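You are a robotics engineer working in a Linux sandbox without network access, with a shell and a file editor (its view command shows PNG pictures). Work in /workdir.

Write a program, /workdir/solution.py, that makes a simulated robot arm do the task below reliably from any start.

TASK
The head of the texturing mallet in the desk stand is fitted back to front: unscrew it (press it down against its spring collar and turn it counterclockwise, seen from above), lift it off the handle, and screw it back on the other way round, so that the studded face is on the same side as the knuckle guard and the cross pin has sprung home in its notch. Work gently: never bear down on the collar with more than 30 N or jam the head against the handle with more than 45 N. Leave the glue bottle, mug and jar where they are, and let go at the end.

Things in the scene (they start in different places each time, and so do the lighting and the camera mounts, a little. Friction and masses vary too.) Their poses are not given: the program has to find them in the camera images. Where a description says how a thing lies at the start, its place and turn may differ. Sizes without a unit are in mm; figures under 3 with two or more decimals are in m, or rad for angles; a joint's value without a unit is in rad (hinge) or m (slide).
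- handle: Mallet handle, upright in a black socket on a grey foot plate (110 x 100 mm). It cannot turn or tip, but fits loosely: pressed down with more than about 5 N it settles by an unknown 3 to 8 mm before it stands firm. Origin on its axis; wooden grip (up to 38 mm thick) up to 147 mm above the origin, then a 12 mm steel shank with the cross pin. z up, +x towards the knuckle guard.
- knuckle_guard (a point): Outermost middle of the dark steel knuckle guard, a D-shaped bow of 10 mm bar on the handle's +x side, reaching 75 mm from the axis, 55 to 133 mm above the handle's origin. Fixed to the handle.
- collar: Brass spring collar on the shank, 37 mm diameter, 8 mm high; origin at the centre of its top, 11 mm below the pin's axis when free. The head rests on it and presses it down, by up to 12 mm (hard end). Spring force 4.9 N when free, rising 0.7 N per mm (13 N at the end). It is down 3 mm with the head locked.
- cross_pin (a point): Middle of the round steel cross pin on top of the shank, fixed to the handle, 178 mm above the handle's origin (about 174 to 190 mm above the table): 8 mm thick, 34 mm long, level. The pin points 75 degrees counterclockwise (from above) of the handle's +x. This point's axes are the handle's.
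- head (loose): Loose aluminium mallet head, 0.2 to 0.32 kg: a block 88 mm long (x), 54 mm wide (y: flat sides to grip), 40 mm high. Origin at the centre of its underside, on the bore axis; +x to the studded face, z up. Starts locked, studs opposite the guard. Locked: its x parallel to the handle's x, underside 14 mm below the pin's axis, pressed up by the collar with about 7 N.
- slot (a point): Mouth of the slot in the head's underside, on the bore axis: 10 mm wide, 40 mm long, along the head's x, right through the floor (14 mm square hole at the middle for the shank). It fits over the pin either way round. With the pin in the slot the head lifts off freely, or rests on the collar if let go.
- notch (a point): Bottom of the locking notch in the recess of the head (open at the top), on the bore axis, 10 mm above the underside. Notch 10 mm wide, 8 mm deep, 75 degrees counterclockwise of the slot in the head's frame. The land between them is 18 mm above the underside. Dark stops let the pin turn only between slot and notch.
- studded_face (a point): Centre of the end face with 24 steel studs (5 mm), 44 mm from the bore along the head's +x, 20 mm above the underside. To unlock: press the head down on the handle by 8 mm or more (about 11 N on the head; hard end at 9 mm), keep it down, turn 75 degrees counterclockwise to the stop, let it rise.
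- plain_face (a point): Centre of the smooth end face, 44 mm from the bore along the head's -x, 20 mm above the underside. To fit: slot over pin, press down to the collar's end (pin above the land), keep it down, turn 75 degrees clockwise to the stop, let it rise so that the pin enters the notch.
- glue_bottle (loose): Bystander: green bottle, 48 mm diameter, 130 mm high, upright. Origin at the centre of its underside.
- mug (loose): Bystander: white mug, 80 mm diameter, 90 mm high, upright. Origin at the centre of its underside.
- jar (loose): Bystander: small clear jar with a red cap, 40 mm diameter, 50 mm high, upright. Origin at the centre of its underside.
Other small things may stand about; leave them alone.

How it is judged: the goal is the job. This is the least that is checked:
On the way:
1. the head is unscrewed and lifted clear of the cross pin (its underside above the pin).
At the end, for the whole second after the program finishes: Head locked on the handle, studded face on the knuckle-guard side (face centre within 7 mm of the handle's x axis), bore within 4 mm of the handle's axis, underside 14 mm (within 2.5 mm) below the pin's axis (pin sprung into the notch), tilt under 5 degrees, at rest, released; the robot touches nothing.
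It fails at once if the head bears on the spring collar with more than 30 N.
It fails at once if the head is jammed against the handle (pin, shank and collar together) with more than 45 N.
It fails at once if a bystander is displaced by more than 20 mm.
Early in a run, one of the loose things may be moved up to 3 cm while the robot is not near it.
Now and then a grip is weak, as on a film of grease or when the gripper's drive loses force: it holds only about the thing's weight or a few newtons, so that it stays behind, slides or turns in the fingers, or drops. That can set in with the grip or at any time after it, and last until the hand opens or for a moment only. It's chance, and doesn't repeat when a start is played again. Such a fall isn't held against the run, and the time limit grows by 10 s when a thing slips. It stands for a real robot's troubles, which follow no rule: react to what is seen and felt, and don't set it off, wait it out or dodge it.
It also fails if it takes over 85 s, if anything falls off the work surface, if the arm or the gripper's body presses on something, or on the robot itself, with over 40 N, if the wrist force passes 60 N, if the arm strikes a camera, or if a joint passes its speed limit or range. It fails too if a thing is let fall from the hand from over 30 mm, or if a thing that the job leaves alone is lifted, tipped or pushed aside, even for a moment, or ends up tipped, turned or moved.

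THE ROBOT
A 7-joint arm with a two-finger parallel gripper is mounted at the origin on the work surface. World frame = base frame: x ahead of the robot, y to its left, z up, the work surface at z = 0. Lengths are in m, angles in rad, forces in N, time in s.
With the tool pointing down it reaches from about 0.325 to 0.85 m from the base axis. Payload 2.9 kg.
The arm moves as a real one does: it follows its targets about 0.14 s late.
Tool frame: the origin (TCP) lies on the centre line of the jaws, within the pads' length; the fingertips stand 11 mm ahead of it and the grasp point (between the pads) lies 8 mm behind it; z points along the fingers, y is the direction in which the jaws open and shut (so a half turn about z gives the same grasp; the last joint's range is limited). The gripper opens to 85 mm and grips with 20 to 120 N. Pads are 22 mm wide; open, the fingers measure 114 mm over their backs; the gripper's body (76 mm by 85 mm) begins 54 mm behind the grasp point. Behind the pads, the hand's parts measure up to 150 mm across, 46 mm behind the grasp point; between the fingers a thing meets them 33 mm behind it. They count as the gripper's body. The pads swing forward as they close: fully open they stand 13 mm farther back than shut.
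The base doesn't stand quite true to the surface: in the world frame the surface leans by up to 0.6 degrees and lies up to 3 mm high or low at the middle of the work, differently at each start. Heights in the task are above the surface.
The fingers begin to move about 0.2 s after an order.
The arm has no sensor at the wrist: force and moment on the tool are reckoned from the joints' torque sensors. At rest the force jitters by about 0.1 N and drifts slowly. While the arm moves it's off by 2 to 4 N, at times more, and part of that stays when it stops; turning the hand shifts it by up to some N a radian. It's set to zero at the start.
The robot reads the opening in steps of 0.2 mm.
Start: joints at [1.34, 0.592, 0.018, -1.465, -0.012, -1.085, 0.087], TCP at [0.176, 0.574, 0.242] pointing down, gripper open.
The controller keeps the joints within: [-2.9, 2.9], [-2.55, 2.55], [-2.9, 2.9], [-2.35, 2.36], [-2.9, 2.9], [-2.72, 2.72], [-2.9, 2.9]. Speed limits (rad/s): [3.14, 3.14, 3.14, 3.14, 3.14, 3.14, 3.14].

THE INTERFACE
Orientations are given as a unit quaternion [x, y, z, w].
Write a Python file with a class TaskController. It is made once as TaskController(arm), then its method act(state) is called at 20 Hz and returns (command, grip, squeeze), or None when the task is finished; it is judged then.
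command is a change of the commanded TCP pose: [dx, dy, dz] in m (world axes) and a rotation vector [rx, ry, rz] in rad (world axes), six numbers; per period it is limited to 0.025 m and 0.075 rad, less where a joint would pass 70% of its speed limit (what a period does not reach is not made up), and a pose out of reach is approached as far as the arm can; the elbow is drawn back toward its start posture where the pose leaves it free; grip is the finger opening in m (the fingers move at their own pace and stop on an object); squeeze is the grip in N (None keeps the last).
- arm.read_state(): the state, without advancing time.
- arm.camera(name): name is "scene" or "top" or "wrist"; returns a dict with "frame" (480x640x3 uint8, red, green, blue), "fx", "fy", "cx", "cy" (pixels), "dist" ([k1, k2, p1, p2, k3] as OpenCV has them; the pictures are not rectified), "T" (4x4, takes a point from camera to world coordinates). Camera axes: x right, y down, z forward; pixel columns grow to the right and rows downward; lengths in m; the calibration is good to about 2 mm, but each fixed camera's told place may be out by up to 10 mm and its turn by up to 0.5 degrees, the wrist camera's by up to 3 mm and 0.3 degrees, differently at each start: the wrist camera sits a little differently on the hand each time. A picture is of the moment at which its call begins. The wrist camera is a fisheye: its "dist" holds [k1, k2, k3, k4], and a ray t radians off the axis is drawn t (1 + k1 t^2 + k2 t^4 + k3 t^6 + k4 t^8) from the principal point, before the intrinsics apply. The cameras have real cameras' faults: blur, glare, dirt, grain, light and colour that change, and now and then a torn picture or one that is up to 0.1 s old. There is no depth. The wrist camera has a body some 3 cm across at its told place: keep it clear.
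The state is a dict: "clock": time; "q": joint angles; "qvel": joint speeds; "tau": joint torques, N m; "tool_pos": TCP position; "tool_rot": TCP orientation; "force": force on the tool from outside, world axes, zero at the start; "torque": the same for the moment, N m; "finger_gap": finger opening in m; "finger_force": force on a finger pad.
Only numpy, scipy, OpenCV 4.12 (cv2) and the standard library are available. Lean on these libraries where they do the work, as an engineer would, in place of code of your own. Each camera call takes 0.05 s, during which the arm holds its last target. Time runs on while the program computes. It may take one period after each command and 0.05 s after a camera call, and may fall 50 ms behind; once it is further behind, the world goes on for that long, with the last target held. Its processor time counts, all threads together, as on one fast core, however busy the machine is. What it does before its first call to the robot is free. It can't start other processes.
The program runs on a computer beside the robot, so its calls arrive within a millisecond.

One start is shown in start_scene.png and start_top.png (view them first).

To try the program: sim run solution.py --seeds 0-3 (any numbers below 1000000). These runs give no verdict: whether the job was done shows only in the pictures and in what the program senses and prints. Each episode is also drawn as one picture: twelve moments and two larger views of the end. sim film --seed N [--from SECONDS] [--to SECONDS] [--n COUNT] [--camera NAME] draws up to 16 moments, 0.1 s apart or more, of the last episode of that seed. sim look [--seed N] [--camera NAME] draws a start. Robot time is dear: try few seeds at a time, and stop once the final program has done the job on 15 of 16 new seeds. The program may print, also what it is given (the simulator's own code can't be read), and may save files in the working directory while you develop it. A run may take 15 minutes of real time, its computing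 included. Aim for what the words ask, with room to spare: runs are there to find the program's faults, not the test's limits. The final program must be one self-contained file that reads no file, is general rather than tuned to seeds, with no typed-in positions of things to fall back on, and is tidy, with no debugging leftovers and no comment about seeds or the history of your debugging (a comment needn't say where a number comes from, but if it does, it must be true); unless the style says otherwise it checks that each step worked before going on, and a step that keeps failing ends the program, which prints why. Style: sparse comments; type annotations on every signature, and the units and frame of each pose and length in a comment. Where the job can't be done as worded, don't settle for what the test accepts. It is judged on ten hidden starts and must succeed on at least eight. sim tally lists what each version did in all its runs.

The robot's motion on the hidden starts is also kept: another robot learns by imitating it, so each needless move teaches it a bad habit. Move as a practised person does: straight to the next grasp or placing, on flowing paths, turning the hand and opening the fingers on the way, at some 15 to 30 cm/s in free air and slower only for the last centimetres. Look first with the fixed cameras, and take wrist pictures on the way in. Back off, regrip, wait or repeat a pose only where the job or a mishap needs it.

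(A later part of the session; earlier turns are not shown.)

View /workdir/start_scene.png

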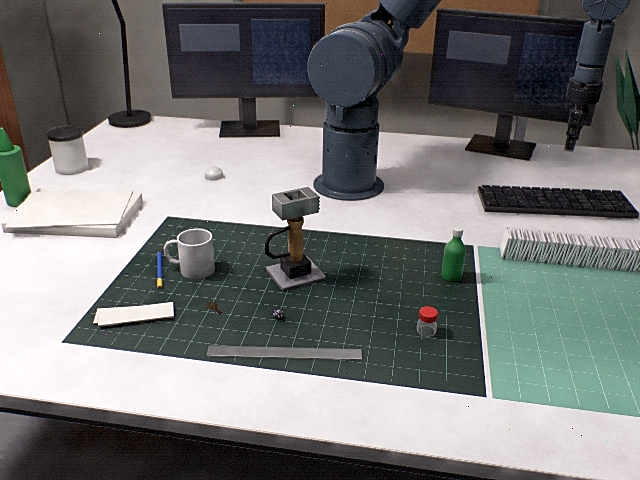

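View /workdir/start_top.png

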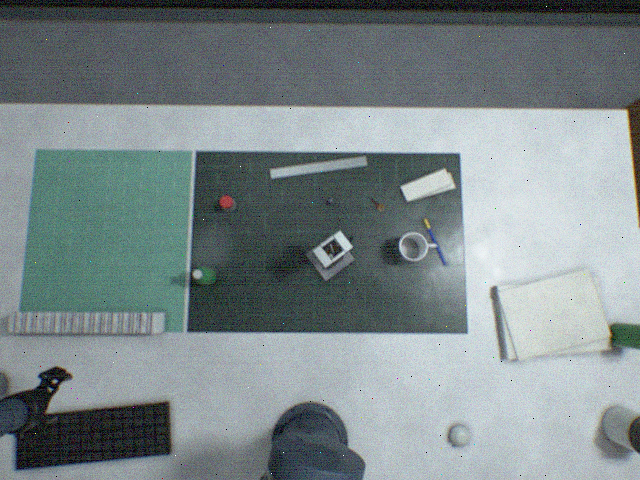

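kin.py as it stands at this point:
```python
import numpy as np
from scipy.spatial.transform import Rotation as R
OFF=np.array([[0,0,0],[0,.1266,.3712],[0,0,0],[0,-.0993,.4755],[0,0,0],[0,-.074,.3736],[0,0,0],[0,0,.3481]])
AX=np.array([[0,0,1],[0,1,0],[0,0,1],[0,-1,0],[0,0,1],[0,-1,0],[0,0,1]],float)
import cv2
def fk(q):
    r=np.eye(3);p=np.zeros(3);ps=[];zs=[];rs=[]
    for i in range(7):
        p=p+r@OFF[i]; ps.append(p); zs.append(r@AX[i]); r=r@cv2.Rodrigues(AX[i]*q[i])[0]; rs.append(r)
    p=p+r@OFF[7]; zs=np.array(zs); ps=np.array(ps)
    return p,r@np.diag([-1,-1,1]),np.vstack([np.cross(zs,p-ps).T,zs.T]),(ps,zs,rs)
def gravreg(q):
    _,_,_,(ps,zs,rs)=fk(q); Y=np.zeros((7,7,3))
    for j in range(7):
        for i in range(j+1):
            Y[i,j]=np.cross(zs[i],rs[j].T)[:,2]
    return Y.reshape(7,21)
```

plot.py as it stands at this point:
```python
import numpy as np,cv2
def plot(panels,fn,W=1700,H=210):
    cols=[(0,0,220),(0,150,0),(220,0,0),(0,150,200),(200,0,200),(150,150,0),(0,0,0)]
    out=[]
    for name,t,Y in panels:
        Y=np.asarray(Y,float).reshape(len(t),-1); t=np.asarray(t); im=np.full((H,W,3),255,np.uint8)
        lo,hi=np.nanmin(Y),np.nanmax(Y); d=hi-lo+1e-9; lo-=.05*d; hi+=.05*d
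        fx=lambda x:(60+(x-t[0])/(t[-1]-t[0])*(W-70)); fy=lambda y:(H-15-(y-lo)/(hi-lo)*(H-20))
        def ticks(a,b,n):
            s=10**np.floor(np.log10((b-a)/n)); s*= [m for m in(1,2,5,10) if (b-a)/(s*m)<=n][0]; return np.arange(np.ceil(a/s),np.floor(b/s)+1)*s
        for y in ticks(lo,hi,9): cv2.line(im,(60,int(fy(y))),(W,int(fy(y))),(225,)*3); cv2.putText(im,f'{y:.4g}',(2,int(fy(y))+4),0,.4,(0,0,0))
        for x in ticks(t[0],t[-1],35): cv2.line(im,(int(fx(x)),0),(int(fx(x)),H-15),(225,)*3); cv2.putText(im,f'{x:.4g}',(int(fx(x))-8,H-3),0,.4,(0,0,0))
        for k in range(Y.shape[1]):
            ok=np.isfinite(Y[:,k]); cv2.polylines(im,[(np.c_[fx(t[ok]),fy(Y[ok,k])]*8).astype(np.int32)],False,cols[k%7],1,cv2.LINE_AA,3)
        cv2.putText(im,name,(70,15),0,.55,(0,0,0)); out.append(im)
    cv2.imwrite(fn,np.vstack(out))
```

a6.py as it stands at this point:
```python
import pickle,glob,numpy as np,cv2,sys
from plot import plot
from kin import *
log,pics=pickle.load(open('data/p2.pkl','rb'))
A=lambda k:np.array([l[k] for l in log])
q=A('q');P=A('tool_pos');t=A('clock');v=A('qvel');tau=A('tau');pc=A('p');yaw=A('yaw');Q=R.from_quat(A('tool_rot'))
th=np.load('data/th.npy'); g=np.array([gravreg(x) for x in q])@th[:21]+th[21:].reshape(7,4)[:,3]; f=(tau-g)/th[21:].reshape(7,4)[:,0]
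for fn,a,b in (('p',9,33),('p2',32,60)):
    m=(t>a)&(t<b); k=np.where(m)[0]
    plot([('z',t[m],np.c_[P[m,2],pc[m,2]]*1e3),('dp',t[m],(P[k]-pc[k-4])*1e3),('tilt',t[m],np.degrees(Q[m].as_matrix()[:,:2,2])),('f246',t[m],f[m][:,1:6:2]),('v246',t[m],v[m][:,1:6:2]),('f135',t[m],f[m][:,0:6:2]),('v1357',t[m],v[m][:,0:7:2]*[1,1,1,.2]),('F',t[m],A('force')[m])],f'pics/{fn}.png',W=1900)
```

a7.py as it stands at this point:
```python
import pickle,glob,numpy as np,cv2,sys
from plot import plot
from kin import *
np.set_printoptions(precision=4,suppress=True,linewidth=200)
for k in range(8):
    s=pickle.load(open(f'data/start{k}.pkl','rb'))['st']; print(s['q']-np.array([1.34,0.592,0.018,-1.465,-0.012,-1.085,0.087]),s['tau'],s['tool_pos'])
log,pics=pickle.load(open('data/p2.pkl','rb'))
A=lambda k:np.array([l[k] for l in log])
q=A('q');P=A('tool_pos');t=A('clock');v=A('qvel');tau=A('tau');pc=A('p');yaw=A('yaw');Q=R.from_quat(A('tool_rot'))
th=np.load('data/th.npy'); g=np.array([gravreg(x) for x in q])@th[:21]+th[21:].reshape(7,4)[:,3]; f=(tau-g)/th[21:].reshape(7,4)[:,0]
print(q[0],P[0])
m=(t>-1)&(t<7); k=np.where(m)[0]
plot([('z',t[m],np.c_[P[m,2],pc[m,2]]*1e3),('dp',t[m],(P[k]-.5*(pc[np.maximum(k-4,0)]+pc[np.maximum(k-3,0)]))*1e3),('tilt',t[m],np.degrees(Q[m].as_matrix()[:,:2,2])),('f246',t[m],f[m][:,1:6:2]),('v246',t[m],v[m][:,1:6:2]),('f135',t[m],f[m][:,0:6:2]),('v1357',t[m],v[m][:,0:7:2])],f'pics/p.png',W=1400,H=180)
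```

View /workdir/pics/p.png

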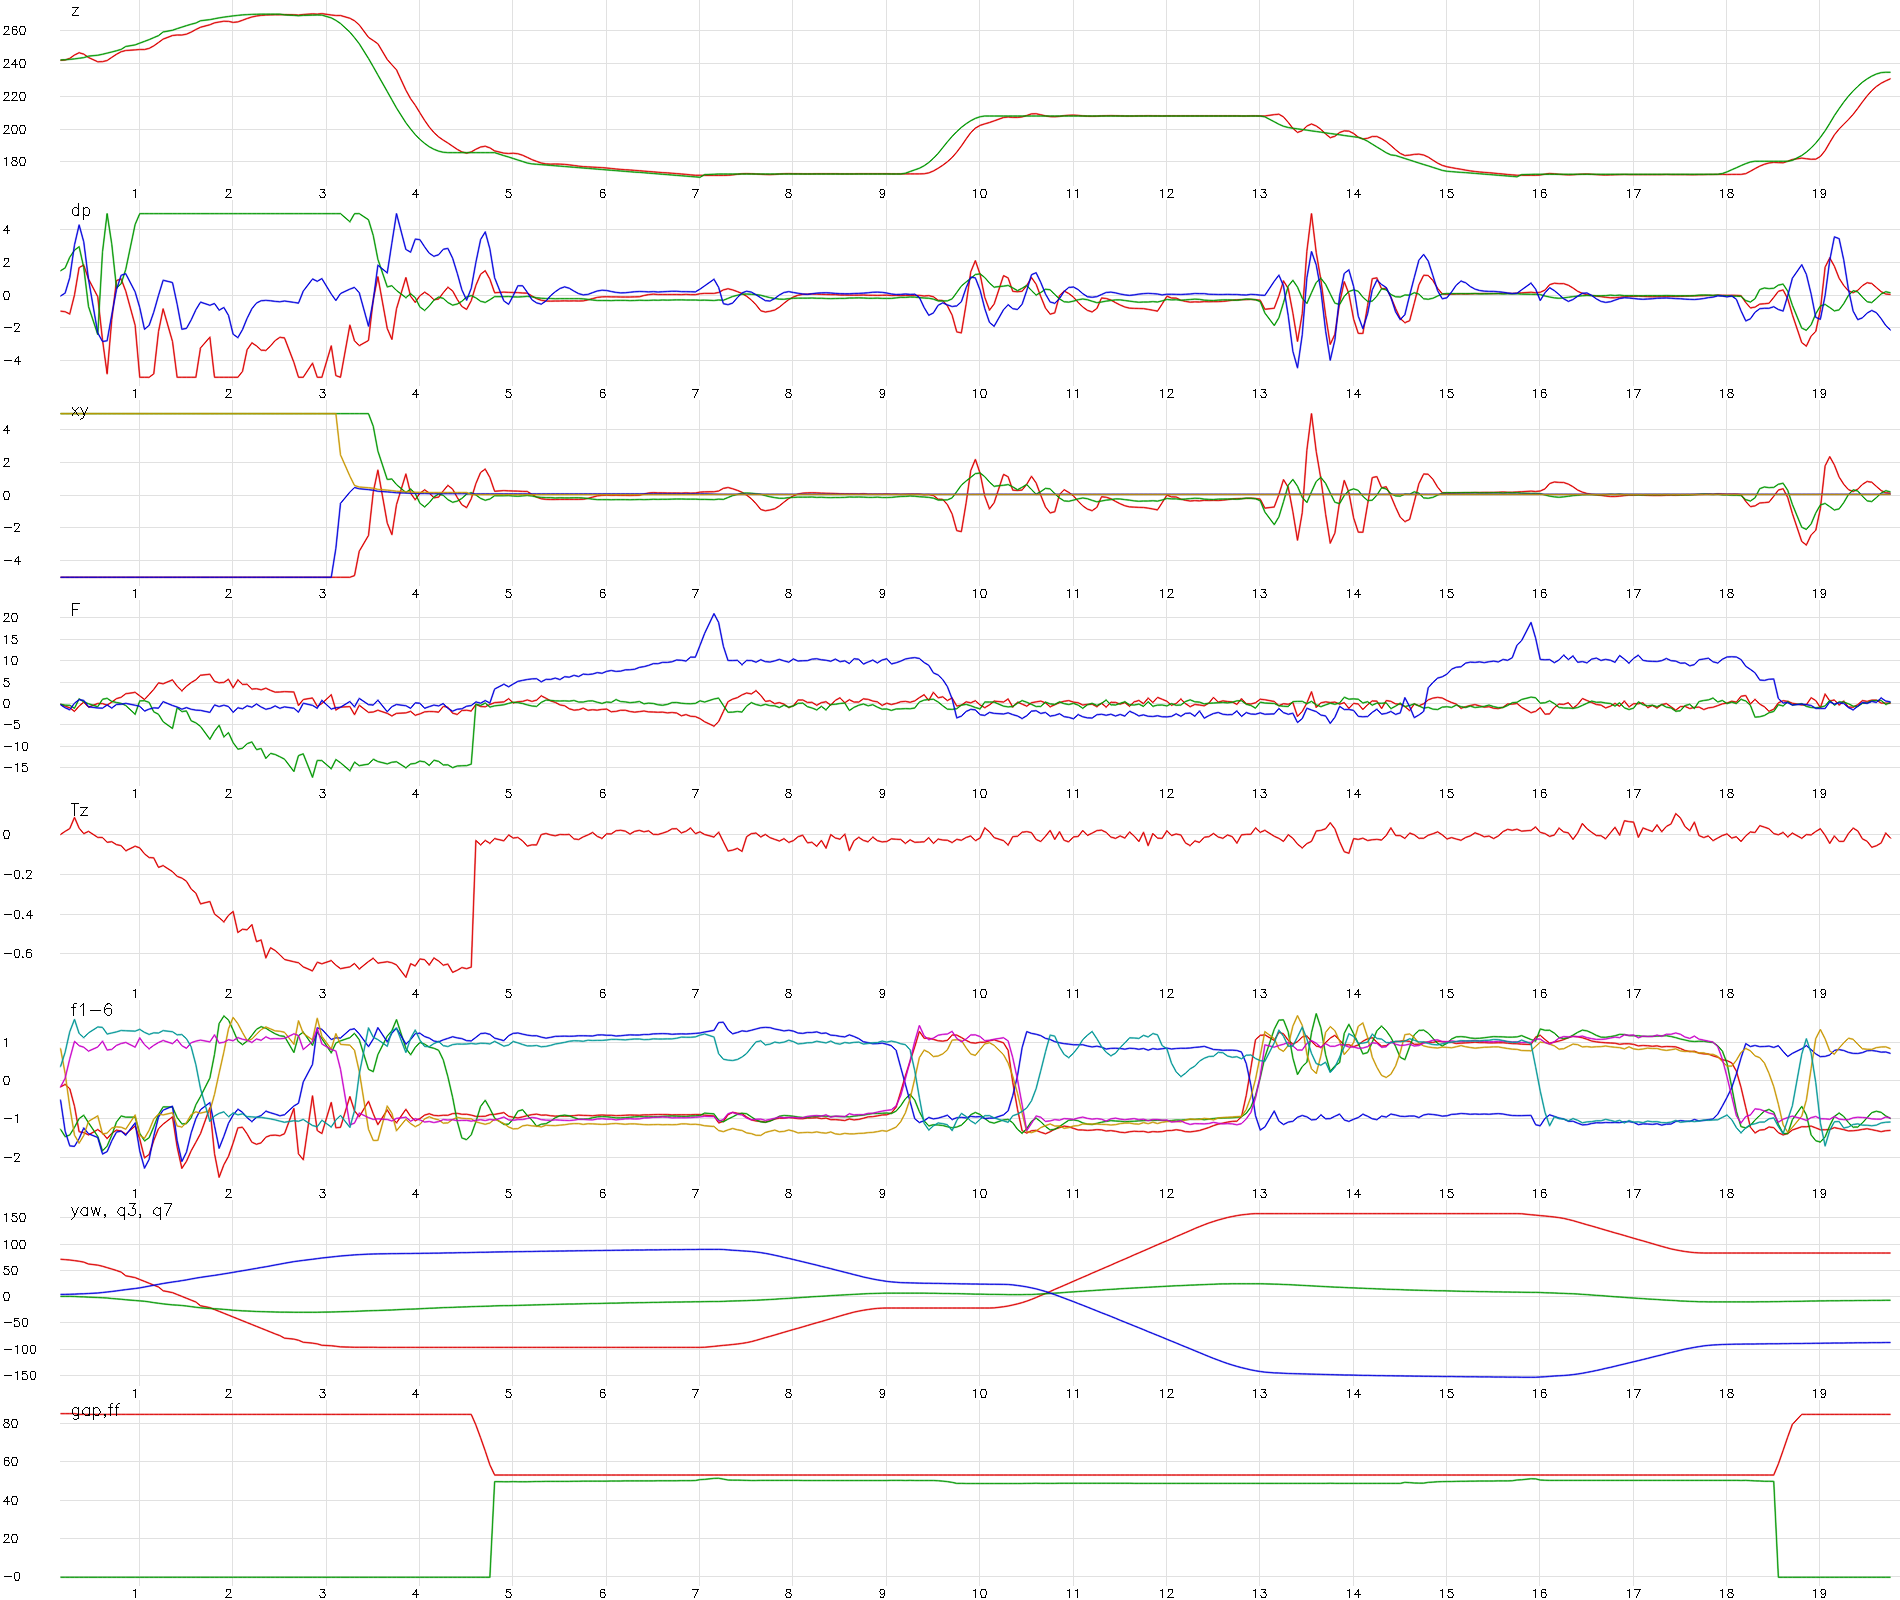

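```bash
cd /workdir; cp data/r_0.564_-0.042.pkl data/id1.pkl; cat > armsim2.py <<'E'
import numpy as np,cv2,pickle,glob
from kin import *
Q0=np.array([1.34,0.592,0.018,-1.465,-0.012,-1.085,0.087])
FC=np.array([22.3,43,14.9,16.2,5.6,6.9,.3])
def pointjac(q):
    p,_,J,(ps,zs,rs)=fk(q); out=[]
    for pt,n in ((ps[3],3),(ps[5],5),(p+(ps[5]-p)*.55,6)):
        j=np.cross(zs,pt-ps).T; j[:,n:]=0; out.append(j.T@j)
    return np.array(out)
# log-parameters: Kp(7) Td(7) armature(7) masses(3) Ti T delay stiction
X0=np.log(np.r_[6000,8100,4500,3200,1300,1080,150, .09,.11,.09,.08,.06,.06,.06, 4,10,2,2,.5,.5,.03, 10,4,4, .23,.125,.03,.25])
FV=np.array([17,29,8,11,2.3,3.1,.4])
def ik(q,p,r):
    for it in range(2):
        a,b,j,_=fk(q); e=np.r_[p-a,cv2.Rodrigues(r@b.T)[0].ravel()]; Ji=np.linalg.pinv(j)
        w=np.array([0,1,1,1,1,1,0])*(Q0-q)*np.clip((2.75-abs(q[6]))/.15,0,1)
        q=q+Ji@e+(it==0)*(np.eye(7)-Ji@j)@w*.025
        if abs(q[6])>2.9:
            N=np.linalg.svd(j)[2][-1]; q=q+N*(np.sign(q[6])*2.9-q[6])/N[6]
    return q
class Servo:
    """batch of parameter sets"""
    def __init__(s,X,q,v=0,I=0,qf=None):
        E=np.exp(np.atleast_2d(X)); B=len(E); s.Kp,s.Td,s.arm,s.m=E[:,:7],E[:,7:14],E[:,14:21],E[:,21:24]; s.Ti,s.T,s.delay,s.st=[E[:,k:k+1] for k in range(24,28)]
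        z=np.zeros((B,7)); s.q=z+q; s.v=z+v; s.I=z+I; s.qf=z+(q if qf is None else qf); s.slide=z+(abs(s.v)>.003); s.fr=z.copy(); s.Fc=FC.copy(); s.tau=z.copy()
    def advance(s,a,b,c,PJ,frozen,ext,n=10):
        h=.05/n; M=np.einsum('bk,kij->bij',s.m,PJ)+s.arm[:,:,None]*np.eye(7); A=np.linalg.inv(M+h*(s.Kp*s.Td+FV)[:,:,None]*np.eye(7))
        for i in range(n):
            tt=((i+1)*h-s.delay)/.05; u=np.where(tt<0,b+(b-a)*tt,b+(c-b)*tt)
            vf=(u-s.qf)/s.T; s.qf=s.qf+vf*h; e=s.qf-s.q
            if not frozen: s.I=s.I+s.Kp*e/s.Ti*h*np.clip((.32-abs(vf).max(1,keepdims=True))/.05,0,1)
            t0=s.Kp*(e+s.Td*vf)+s.I
            s.slide+=(np.minimum(abs(s.v)/.003,1)-s.slide)*h/.03; lim=h*s.Fc*(1+s.st*(1-s.slide))
            v=np.einsum('bij,bj->bi',A,np.einsum('bij,bj->bi',M,s.v)+h*(t0+ext(s.q))+s.fr)
            for it in range(2):
                for j in range(7):
                    new=np.clip(s.fr[:,j]-v[:,j]/A[:,j,j],-lim[:,j],lim[:,j]); v+=A[:,:,j]*(new-s.fr[:,j])[:,None]; s.fr[:,j]=new
            s.v=v; s.q=s.q+v*h; s.tau=t0-s.Kp*s.Td*v
def prep(fn):
    log=pickle.load(open(fn,'rb'))[0][:-1]; A=lambda k:np.array([l[k] for l in log]); t=A('clock'); q=A('q')
    th=np.load('data/th.npy'); f=A('tau')-np.array([gravreg(x) for x in q])@th[:21]-th[21:].reshape(7,4)[:,3]
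    if 'cmd' in log[0]: C=A('cmd'); F=A('F'); F[t<4.7]=0
    else:
        C=np.c_[np.diff(np.r_[A('p')[:1],A('p')],axis=0),0*t,0*t,np.diff(np.r_[A('yaw')[0],A('yaw')])]; F=0*C[:,:3]; C[0,3:]=(R.from_euler('z',A('yaw')[0])*R.from_euler('x',np.pi)*R.from_quat(log[0]['tool_rot']).inv()).as_rotvec()
    p,r,_,_=fk(Q0); qc=Q0; QC=[]
    for c in C: p=p+c[:3]; r=cv2.Rodrigues(c[3:])[0]@r; qc=ik(qc,p,r); QC.append(qc)
    QC=np.array(QC); n=int(round(t[-1]/.05)); T=np.arange(n)*.05
    # a command takes effect one period before the next state
    k=np.searchsorted(np.r_[t[1:],t[-1]+.05]-.05,T+.02)-1; QC=np.where(k[:,None]<0,Q0,QC[k])
    it=lambda Y:np.array([np.interp(T,t,y) for y in Y.T]).T; q,f,F,v=it(q),it(f),it(F),it(A('qvel')); J=np.array([fk(x)[2] for x in q])
    N=np.array([np.linalg.svd(j)[2][-1] for j in J]); N*=np.sign(N[:,2:3])
    from scipy.ndimage import gaussian_filter1d as gf
    d=(N[:-4]*((q[3:-1]+q[4:])/2-QC[:-4])).sum(1); QC=QC+N*np.r_[gf(d,25),[d[-20:].mean()]*4][:,None]
    return dict(T=T,QC=QC,q=q,f=f,F=F,v=v,J=J,PJ=[pointjac(x) for x in q])
def replay(X,D,a,b):
    k0,k1=int(a*20),int(b*20); s=Servo(X,D['q'][k0],D['v'][k0],D['f'][k0]); o=[]
    for k in range(k0,k1):
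        o.append((s.q,s.tau)); ext=D['J'][k][:3].T@D['F'][k]
        s.advance(*D['QC'][k-2:k+1],D['PJ'][k],np.linalg.norm(D['F'][k])>5,lambda q:ext)
    return np.array([x[0] for x in o]),np.array([x[1] for x in o])
if __name__=='__main__':
    from plot import plot
    np.set_printoptions(precision=3,suppress=True,linewidth=200)
    D1,D2=prep('data/id1.pkl'),prep('data/p2.pkl'); W=[(D1,8.5,19.5),(D2,23.5,34)]
    def res(X):
        out=[]
        for D,a,b in W:
            q,f=replay(X,D,a,b); k=slice(int(a*20),int(b*20)); e=(q-D['q'][k,None])[15:]; g=((f-D['f'][k,None])/FC)[15:]
            e=e-e.mean(0); g=g-g.mean(0); e[...,6]*=.2; g[...,6]*=.05
            out+=[np.arcsinh(e*1e3).transpose(1,0,2).reshape(len(X),-1),np.arcsinh(g*4).transpose(1,0,2).reshape(len(X),-1)]
        return np.c_[np.hstack(out),(X-X0)*3]
    x=X0.copy()
    for it in range(10):
        n=len(x); r=res(np.vstack([x,x+.06*np.eye(n),x-.06*np.eye(n)])); Jx=((r[1:n+1]-r[n+1:])/.12).T
        c=np.array([x-np.linalg.solve(Jx.T@Jx+l*np.eye(n),Jx.T@r[0])*m for l in(1,30,300) for m in (.5,1,1.7)]+[x]); c[:,26]=np.minimum(c[:,26],np.log(.05)); cs=(res(c)**2).sum(1); x=c[cs.argmin()]; print((r[0]**2).sum(),cs.min())
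    print(np.exp(x[:21]).reshape(3,7),np.exp(x[21:])); np.save('data/servo.npy',x)
    D,a,b=W[0]; q,f=replay(x,D,a,b); k=slice(int(a*20),int(b*20)); T=D['T'][k]; P=lambda Q:np.array([fk(y)[0] for y in Q])*1e3; pr,ps=P(D['q'][k]),P(q[:,0])
    plot([(n,T,np.c_[pr[:,i],ps[:,i]]) for i,n in enumerate('xyz')]+[(f'f{i+1}',T,np.c_[D['f'][k,i],f[:,0,i]]/FC[i]) for i in (0,1,3,5)],'pics/p.png')
E
OMP_NUM_THREADS=1 python3 armsim2.py
```

View /workdir/pics/p.png

```text
5216.908332645341 3394.704870340346
3394.704870340346 3111.277293849957
3111.277293849957 2965.947040702097
2965.947040702097 2899.641963671189
2899.641963671189 2874.76844780314
2874.76844780314 2835.5874113636783
2835.5874113636783 2835.5874113636783
2835.5874113636783 2835.5874113636783
2835.5874113636783 2835.5874113636783
2835.5874113636783 2835.5874113636783
[[5585.287 7368.628 4840.706 3276.348 1484.669 1028.985   78.447]
 [   0.077    0.083    0.087    0.038    0.042    0.031    0.07 ]
 [   3.018   31.546    1.93     1.788    0.383    0.258    0.03 ]] [10.123  3.236  5.785  0.275  0.093  0.034  0.225]
```

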